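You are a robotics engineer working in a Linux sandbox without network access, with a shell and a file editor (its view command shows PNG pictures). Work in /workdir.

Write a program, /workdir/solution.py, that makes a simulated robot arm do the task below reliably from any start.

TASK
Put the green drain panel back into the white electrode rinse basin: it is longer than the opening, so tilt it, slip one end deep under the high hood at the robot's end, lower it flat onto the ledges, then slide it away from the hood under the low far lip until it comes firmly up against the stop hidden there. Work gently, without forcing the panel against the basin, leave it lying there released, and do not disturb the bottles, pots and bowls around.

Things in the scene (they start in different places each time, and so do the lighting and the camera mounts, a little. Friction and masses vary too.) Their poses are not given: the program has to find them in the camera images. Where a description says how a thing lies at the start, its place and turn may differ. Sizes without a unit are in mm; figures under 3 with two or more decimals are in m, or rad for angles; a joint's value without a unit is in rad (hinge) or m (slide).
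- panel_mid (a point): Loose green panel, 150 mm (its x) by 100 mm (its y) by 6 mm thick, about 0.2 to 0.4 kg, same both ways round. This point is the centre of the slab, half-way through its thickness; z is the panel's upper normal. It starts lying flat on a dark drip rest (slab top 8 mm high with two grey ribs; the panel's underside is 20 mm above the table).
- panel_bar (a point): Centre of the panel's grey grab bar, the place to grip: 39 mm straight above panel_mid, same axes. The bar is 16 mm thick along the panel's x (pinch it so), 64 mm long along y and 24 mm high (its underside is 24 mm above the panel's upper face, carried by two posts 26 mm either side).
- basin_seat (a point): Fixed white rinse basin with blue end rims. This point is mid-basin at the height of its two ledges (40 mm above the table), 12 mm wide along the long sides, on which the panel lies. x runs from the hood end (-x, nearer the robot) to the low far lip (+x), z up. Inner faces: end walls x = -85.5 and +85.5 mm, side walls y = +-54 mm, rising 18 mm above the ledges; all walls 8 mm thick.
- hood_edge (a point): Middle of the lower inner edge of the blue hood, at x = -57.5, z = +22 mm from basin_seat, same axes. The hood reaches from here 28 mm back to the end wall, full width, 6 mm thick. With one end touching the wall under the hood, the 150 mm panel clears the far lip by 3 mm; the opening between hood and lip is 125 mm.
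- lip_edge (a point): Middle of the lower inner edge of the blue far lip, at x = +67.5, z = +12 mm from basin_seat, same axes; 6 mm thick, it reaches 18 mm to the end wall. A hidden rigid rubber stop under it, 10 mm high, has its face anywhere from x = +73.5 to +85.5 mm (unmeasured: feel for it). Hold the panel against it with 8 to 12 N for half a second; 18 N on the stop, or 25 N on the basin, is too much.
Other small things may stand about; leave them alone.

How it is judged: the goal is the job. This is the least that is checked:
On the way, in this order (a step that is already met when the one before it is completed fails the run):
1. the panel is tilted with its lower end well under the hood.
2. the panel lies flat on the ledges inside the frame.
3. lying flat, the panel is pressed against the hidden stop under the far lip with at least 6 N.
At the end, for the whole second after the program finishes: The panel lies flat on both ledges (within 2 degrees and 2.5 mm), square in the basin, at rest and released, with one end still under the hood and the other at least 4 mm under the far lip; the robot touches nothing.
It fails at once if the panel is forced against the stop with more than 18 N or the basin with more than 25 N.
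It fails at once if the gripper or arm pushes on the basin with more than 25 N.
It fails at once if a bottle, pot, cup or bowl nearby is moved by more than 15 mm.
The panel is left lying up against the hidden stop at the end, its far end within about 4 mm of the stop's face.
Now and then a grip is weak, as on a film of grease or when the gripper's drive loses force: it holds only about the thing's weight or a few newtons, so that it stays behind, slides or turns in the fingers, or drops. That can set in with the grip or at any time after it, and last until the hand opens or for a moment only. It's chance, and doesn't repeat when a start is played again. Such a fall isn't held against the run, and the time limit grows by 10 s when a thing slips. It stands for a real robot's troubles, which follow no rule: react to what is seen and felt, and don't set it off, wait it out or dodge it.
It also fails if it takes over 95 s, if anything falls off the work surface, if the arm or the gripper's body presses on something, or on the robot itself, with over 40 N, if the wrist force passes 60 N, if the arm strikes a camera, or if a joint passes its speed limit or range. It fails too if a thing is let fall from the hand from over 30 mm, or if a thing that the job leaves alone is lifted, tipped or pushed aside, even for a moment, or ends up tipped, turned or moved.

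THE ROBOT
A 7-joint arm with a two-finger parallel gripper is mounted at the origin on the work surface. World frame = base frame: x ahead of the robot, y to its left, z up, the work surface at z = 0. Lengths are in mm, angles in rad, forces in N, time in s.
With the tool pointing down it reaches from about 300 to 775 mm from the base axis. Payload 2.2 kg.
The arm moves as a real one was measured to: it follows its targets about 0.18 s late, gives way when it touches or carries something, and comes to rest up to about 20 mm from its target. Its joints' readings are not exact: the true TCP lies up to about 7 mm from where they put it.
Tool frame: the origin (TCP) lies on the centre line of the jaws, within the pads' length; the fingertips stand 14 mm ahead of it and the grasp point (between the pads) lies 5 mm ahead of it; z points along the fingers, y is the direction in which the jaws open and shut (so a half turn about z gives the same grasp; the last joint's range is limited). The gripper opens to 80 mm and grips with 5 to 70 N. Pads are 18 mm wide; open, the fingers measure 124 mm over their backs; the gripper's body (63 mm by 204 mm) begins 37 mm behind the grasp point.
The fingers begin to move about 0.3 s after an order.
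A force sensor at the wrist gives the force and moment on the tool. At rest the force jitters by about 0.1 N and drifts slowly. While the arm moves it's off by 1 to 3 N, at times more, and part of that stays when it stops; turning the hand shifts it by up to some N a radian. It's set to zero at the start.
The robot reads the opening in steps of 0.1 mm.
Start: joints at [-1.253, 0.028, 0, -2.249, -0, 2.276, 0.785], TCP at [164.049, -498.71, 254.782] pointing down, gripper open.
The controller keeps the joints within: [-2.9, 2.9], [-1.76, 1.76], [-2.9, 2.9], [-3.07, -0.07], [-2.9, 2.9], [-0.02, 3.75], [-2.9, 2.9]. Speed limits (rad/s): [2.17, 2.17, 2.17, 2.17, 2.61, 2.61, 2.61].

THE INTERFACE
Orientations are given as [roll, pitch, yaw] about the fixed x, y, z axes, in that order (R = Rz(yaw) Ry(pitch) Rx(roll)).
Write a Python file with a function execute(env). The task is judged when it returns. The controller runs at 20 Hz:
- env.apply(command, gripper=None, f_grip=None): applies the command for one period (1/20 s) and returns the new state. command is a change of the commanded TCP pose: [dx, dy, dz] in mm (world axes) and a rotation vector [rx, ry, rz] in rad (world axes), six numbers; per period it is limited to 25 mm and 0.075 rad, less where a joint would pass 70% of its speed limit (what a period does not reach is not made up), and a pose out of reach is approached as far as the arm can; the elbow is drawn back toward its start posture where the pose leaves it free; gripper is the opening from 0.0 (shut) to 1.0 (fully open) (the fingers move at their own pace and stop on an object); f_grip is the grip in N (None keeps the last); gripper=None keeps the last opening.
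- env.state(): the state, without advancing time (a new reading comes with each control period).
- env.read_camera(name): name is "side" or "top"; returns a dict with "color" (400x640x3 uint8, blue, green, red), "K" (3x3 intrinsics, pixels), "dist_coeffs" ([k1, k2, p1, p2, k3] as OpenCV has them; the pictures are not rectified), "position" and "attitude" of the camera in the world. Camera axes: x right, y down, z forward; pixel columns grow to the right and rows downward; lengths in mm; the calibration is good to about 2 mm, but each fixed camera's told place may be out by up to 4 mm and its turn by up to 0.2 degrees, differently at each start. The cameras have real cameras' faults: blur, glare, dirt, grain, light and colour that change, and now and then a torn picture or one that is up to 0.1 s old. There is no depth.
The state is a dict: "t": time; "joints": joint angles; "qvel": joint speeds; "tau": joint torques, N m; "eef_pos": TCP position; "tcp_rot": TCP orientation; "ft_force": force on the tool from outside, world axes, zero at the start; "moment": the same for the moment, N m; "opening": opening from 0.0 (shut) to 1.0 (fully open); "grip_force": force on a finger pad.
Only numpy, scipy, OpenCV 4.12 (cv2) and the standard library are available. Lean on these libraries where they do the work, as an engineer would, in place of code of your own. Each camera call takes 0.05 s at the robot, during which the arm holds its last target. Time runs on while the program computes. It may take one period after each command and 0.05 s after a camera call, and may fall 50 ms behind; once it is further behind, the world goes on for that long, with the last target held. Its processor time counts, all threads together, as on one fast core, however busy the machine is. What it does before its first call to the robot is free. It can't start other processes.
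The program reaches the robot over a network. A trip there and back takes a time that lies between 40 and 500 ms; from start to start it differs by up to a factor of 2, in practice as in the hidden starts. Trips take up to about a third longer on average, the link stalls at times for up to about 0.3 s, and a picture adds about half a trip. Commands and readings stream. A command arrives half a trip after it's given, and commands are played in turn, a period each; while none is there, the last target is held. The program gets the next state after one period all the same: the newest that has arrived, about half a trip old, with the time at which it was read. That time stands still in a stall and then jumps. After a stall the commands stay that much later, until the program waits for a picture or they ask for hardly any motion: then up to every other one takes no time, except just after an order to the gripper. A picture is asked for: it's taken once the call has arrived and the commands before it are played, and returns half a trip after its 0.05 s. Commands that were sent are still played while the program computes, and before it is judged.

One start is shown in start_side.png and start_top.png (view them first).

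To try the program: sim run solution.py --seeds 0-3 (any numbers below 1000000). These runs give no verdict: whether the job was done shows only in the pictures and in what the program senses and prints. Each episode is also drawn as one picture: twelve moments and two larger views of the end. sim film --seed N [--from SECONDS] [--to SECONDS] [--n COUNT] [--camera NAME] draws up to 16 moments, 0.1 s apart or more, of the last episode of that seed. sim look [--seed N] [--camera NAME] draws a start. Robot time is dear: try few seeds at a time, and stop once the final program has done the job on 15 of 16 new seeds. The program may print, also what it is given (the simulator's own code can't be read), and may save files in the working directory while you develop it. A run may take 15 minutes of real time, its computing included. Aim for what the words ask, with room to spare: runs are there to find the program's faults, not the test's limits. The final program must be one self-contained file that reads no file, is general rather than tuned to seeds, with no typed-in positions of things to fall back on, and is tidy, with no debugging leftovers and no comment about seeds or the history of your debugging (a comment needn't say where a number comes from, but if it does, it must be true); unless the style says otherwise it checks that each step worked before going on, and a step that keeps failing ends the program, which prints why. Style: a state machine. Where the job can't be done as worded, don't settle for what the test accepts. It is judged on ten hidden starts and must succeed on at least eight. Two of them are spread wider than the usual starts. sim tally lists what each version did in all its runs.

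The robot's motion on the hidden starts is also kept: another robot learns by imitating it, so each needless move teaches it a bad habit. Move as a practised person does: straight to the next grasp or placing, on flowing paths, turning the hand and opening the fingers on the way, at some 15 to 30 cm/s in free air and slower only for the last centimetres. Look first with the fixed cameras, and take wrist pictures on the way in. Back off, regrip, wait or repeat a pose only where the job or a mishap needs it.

View /workdir/start_side.png

View /workdir/start_top.png

```bash
cd /workdir; ls -la; sim --help; sim run --help; sim look --help; sim film --help; nproc; python3 -c "import cv2,scipy,sys;print(cv2.__version__,scipy.__version__,sys.version)"
```

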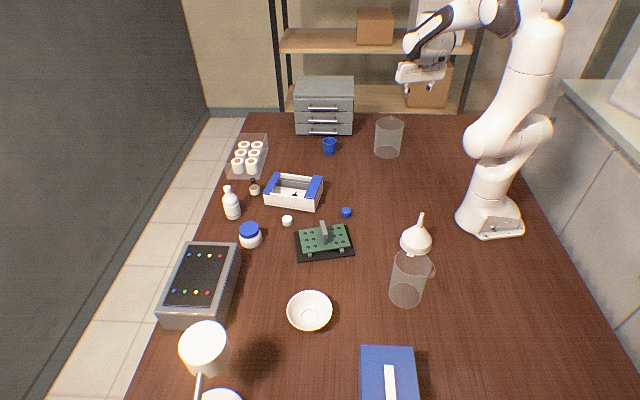

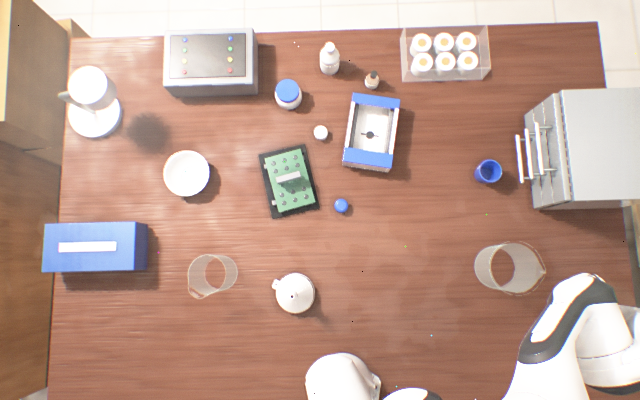

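```text
total 820
drwxr-xr-x  3 agent agent   4096 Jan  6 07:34 .
drwxr-xr-x 23 root  root    4096 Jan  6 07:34 ..
drwxr-xr-x  2 agent agent   4096 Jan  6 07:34 pics
-rw-r--r--  1 agent agent 477920 Jan  1  1970 start_side.png
-rw-r--r--  1 agent agent 344943 Jan  1  1970 start_top.png
usage: sim [-h] {run,look,film,tally} ...

positional arguments:
  {run,look,film,tally}

options:
  -h, --help            show this help message and exit
usage: sim run [-h] [--seeds SEEDS] [--film] program

positional arguments:
  program

options:
  -h, --help     show this help message and exit
  --seeds SEEDS
  --film
usage: sim look [-h] [--seed SEED] [--camera CAMERA]

options:
  -h, --help       show this help message and exit
  --seed SEED
  --camera CAMERA
usage: sim film [-h] [--seed SEED] [--from START] [--to STOP] [--n N]
                [--camera CAMERA]

options:
  -h, --help       show this help message and exit
  --seed SEED
  --from START
  --to STOP
  --n N
  --camera CAMERA
4
4.12.0 1.16.1 3.13.15 (main, Aug  5 2026, 12:25:43) [GCC 15.3.0]
```

```bash
cd /workdir; mkdir -p data dev; cat > dev/grab.py <<'E'
import pickle, time, os, numpy as np
def execute(env):
    out={'s':env.state(),'side':[],'top':[]}
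    for k in range(3):
        for n in ('top','side'):
            out[n].append(env.read_camera(n))
    print(out['s']); print(env.state()['t'])
    for n in ('top','side'):
        print({k:v for k,v in out[n][0].items() if k!='color'})
    i=0
    while os.path.exists(f'/workdir/data/g{i}.pkl'): i+=1
    pickle.dump(out,open(f'/workdir/data/g{i}.pkl','wb'))
    print('saved',i)
E
time sim run dev/grab.py --seeds 0-0; ls data pics; time sim look --seed 1; ls pics
```

```text
seed 0: ran (4.22 s)
  peaks (forces smoothed over 0.04 s; joint_speed as a share of its limit): {'wrist_N': 0.05, 'joint_speed': 0.0}
  printed:
    {'t': 0.0, 'joints': array([-1.25310361e+00,  3.17062867e-02,  1.06643091e-04, -2.24897556e+00,
           -9.42275939e-09,  2.27631994e+00,  7.85406809e-01]), 'qvel': array([-2.00446680e-03, -1.15289589e-03, -1.45893846e-03,  1.92358119e-04,
            1.23429951e-03,  2.14695256e-03,  2.72245339e-05]), 'tau': array([-4.38870988e-03, -2.98881403e+01,  3.31492199e-02,  2.12730369e+01,
            4.72796858e-01,  2.41192936e+00,  5.23775452e-02]), 'eef_pos': array([ 163.92158249, -498.31855199,  252.54413807]), 'tcp_rot': array([-3.14158932,  0.00436191, -1.2530068 ]), 'ft_force': array([0., 0., 0.]), 'moment': array([-0.00202664, -0.0013109 , -0.00304838]), 'grip_force': 0.0, 'opening': 1.0006211180124223}
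    2.7833
    {'K': array([[489.59,   0.  , 316.41],
           [  0.  , 489.59, 177.19],
           [  0.  ,   0.  ,   1.  ]]), 'dist_coeffs': array([0., 0., 0., 0., 0.]), 'position': array([ 273.25053772,   27.6727993 , 1293.94642784]), 'attitude': array([-2.93623987e+00,  2.08093205e-03, -1.59384401e+00])}
    {'K': array([[360.09444444,   0.        , 323.37777778],
           [  0.        , 359.63888889, 199.73888889],
           [  0.        ,   0.        ,   1.        ]]), 'dist_coeffs': array([-0.0562 ,  0.06441,  0.0006 ,  0.00081, -0.02084]), 'position': array([472.95169974, 878.34294118, 836.73356888]), 'attitude': array([-2.29730376, -0.0144169 , -3.06327028])}
    saved 0
1 run
data:
g0.pkl

pics:
picture: /workdir/pics/look_1.png
look_1.png

real	0m4.235s
user	0m0.015s
sys	0m0.007s

real	0m1.933s
user	0m0.018s
sys	0m0.007s
```

```bash
cd /workdir; sed -i 's/range(3)/range(2)/; /print(out/d; /for n in (.top.,.side.):$/{N;/print/d}' dev/grab.py; cat dev/grab.py; sim run dev/grab.py --seeds 1-11 | grep -E "seed|saved"; cat > dev/m.py <<'E'
import pickle,cv2,numpy as np,glob
for n in ('top','side'):
    ims=[]
    for i in range(12):
        d=pickle.load(open(f'data/g{i}.pkl','rb'))[n][0]
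        print(d['position'].round(),d['attitude'].round(3),d['K'][0,0])
        ims.append(d['color'])
    cv2.imwrite(f'pics/m_{n}.png',np.vstack([np.hstack(ims[i:i+3]) for i in range(0,12,3)]))
E
python3 dev/m.py
```

```text
import pickle, time, os, numpy as np
def execute(env):
    out={'s':env.state(),'side':[],'top':[]}
    for k in range(2):
        for n in ('top','side'):
            out[n].append(env.read_camera(n))
    i=0
    while os.path.exists(f'/workdir/data/g{i}.pkl'): i+=1
    pickle.dump(out,open(f'/workdir/data/g{i}.pkl','wb'))
    print('saved',i)
seed 1: ran (3.35 s)
    saved 1
seed 2: ran (2.85 s)
    saved 2
seed 3: ran (3.18 s)
    saved 4
seed 4: ran (3.19 s)
    saved 3
seed 5: ran (2.83 s)
    saved 5
seed 6: ran (3.11 s)
    saved 7
seed 7: ran (3.21 s)
    saved 8
seed 8: ran (2.98 s)
    saved 6
seed 9: ran (2.73 s)
    saved 9
seed 10: ran (2.98 s)
    saved 10
seed 11: ran (3.33 s)
    saved 11
[ 273.   28. 1294.] [-2.936e+00  2.000e-03 -1.594e+00] 489.59
[ 258.   37. 1317.] [-2.929  0.008 -1.61 ] 489.59
[ 268.   55. 1320.] [-2.932 -0.003 -1.669] 489.59
[ 259.   25. 1321.] [-2.928 -0.004 -1.486] 489.59
[ 281.   38. 1321.] [-2.961  0.006 -1.548] 489.59
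[ 267.   50. 1308.] [-2.94   0.003 -1.672] 489.59
[ 289.   48. 1311.] [-2.952 -0.028 -1.548] 489.59
[ 295.   23. 1309.] [-2.952 -0.003 -1.559] 489.59
[ 256.   29. 1300.] [-2.926 -0.007 -1.468] 489.59
[ 266.   36. 1320.] [-2.929  0.005 -1.615] 489.59
[ 294.   30. 1326.] [-2.973 -0.011 -1.546] 489.59
[ 265.   30. 1326.] [-2.937e+00  1.000e-03 -1.514e+00] 489.59
[473. 878. 837.] [-2.297 -0.014 -3.063] 360.09444444444443
[472. 893. 851.] [-2.306  0.017 -3.095] 360.09444444444443
[468. 896. 872.] [-2.307e+00 -3.000e-03 -3.055e+00] 360.09444444444443
[488. 866. 865.] [-2.314 -0.004 -3.117] 360.09444444444443
[453. 900. 836.] [-2.27  -0.007 -3.067] 360.09444444444443
[457. 890. 855.] [-2.29   0.02  -3.086] 360.09444444444443
[488. 881. 874.] [-2.310e+00 -1.000e-03 -3.096e+00] 360.09444444444443
[474. 877. 848.] [-2.286 -0.019 -3.082] 360.09444444444443
[455. 873. 856.] [-2.328  0.021 -3.094] 360.09444444444443
[486. 894. 860.] [-2.309 -0.021 -3.061] 360.09444444444443
[490. 895. 874.] [-2.307 -0.024 -3.072] 360.09444444444443
[479. 876. 877.] [-2.337e+00  1.000e-03 -3.111e+00] 360.09444444444443
```

View /workdir/pics/m_top.png

View /workdir/pics/m_side.png

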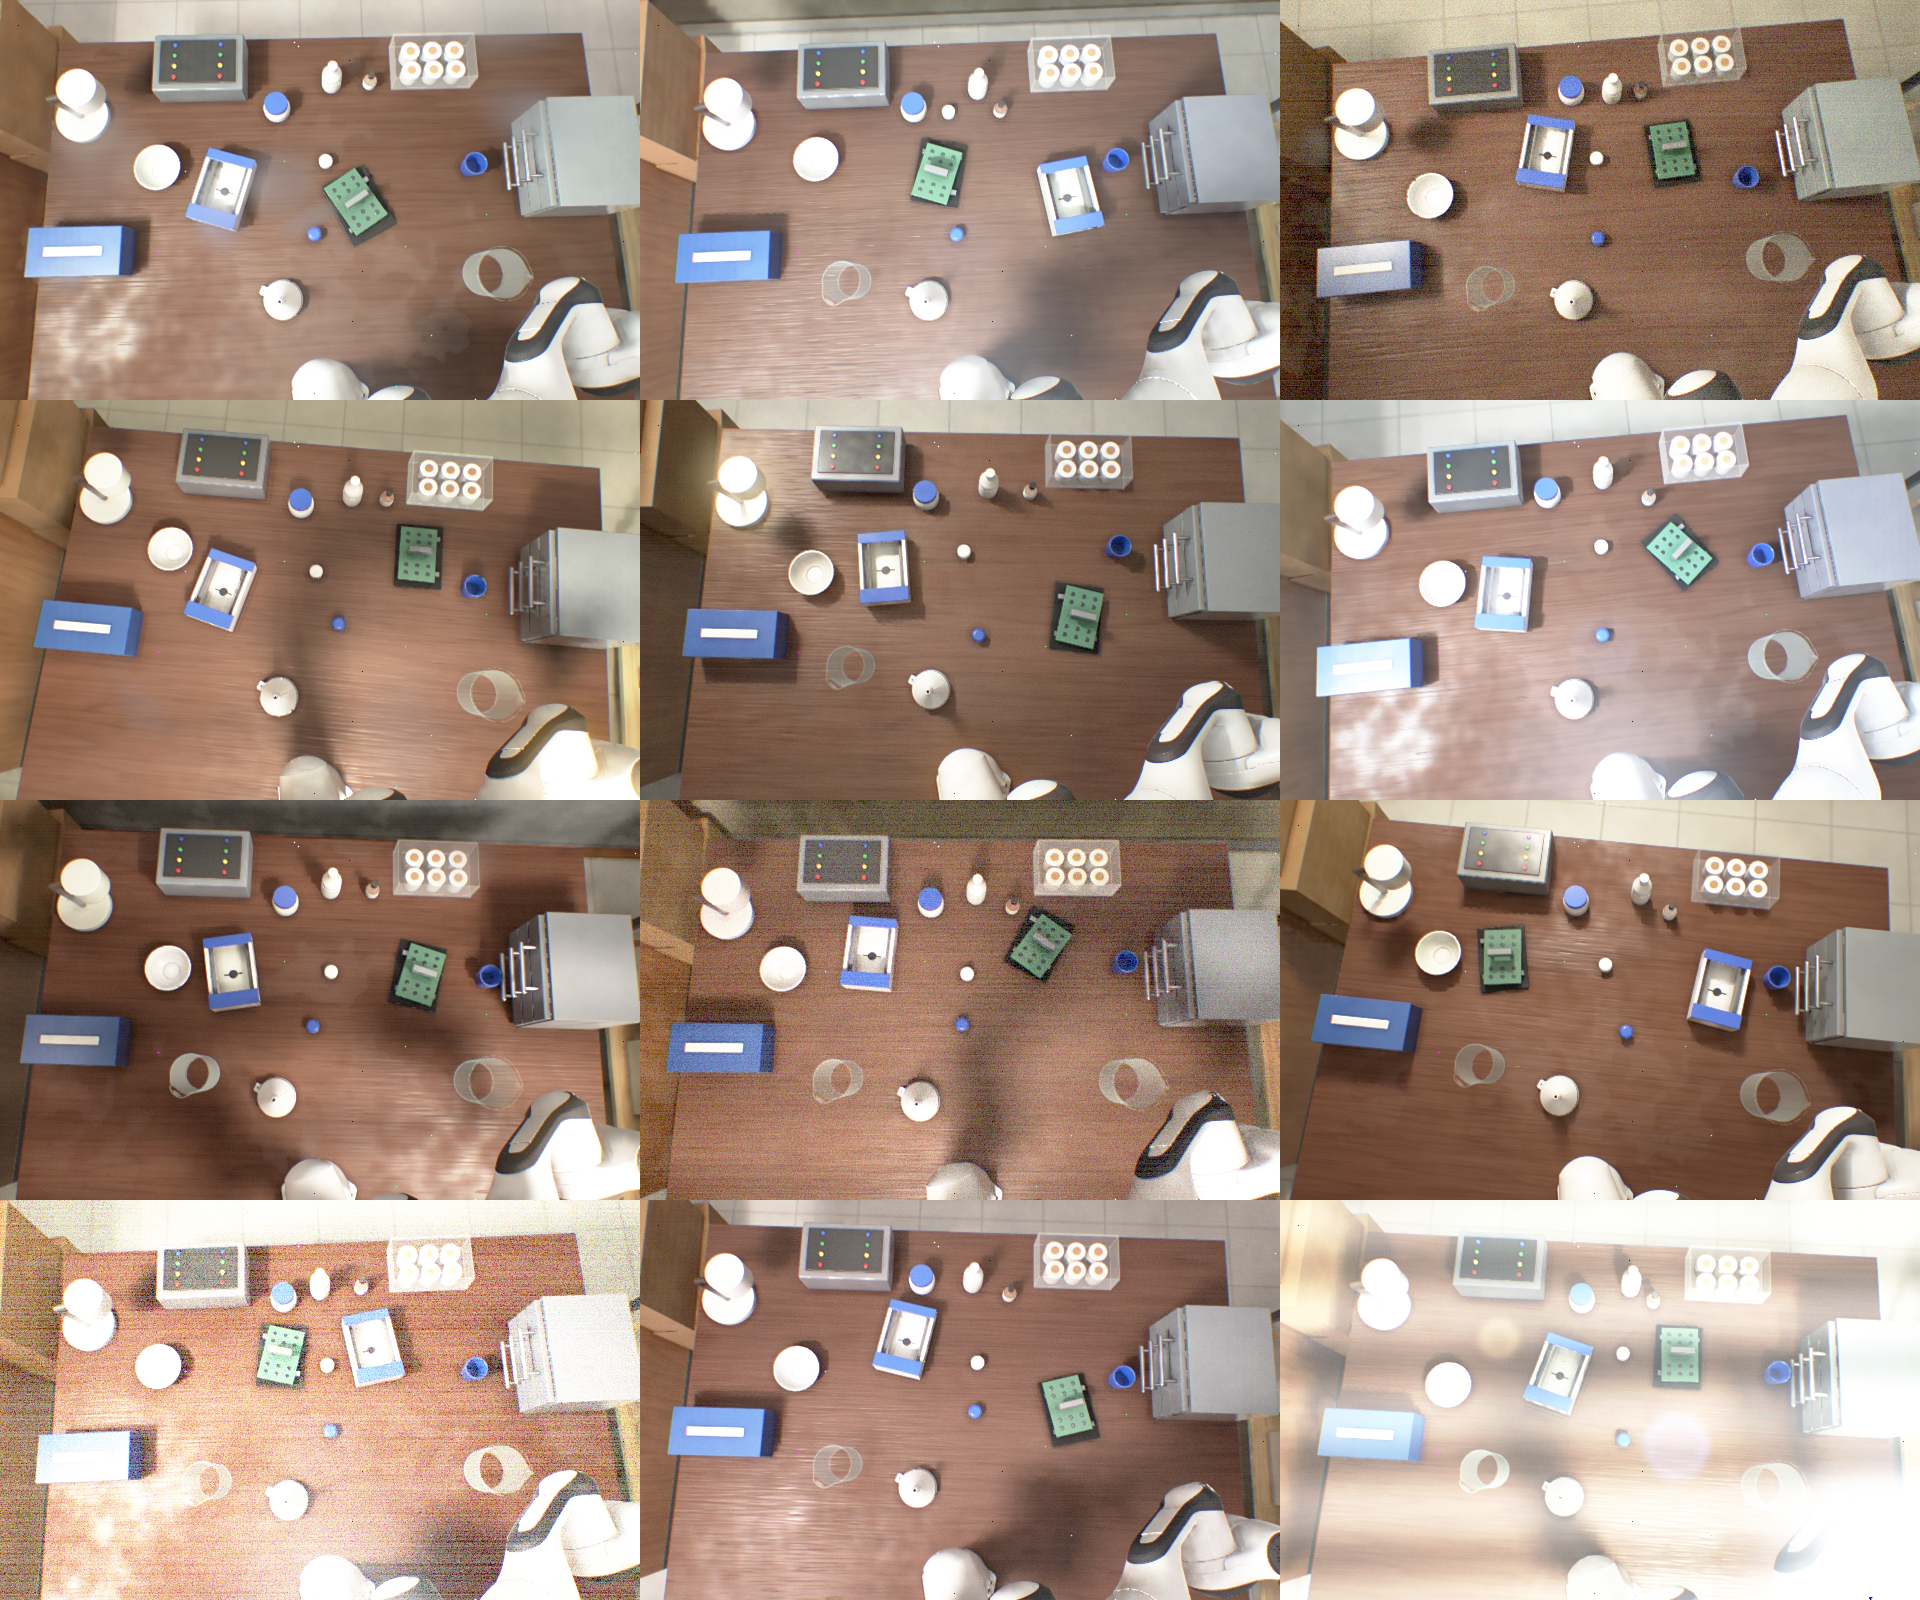

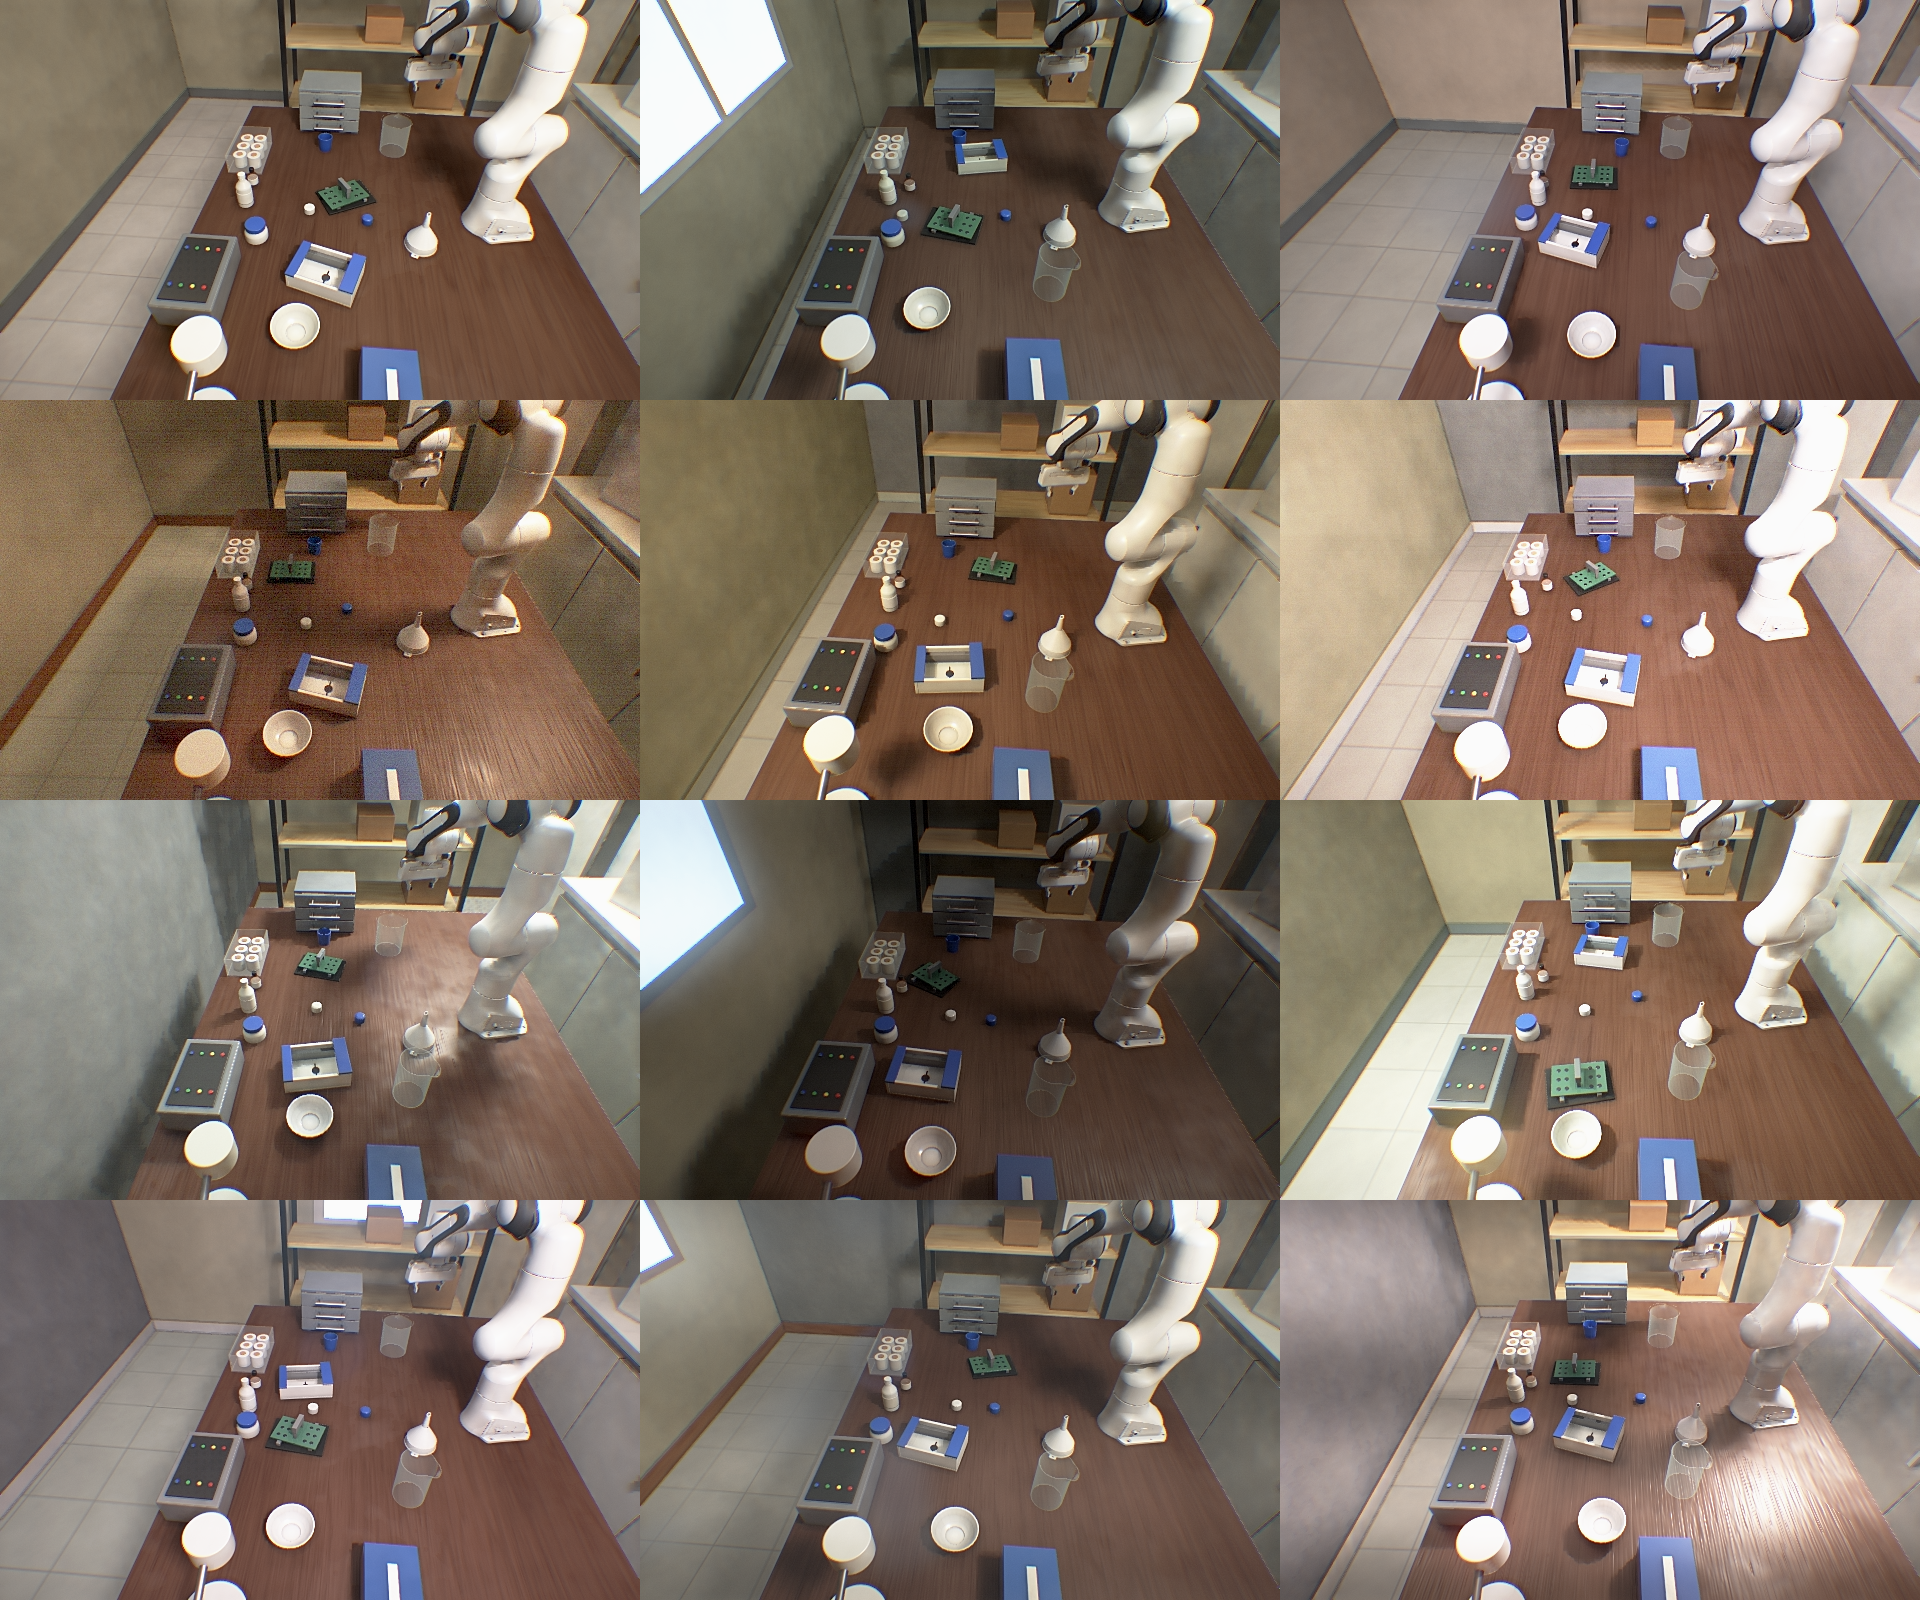

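```bash
cd /workdir; cat > dev/z.py <<'E'
import pickle,cv2,numpy as np
def crop(i,n,x,y,s=8,r=55):
    im=pickle.load(open(f'data/g{i}.pkl','rb'))[n][0]['color']
    return cv2.resize(im[y-r:y+r,x-r:x+r],None,fx=s,fy=s,interpolation=cv2.INTER_CUBIC)
a=[crop(4,'top',244,168,6),crop(4,'top',438,218,6),crop(1,'top',430,196,6)]
b=[crop(4,'side',310,270,6),crop(8,'side',300,280,6),crop(0,'side',325,272,6)]
cv2.imwrite('pics/z.png',np.vstack([np.hstack(a),np.hstack(b)]))
E
python3 dev/z.py
```

View /workdir/pics/z.png

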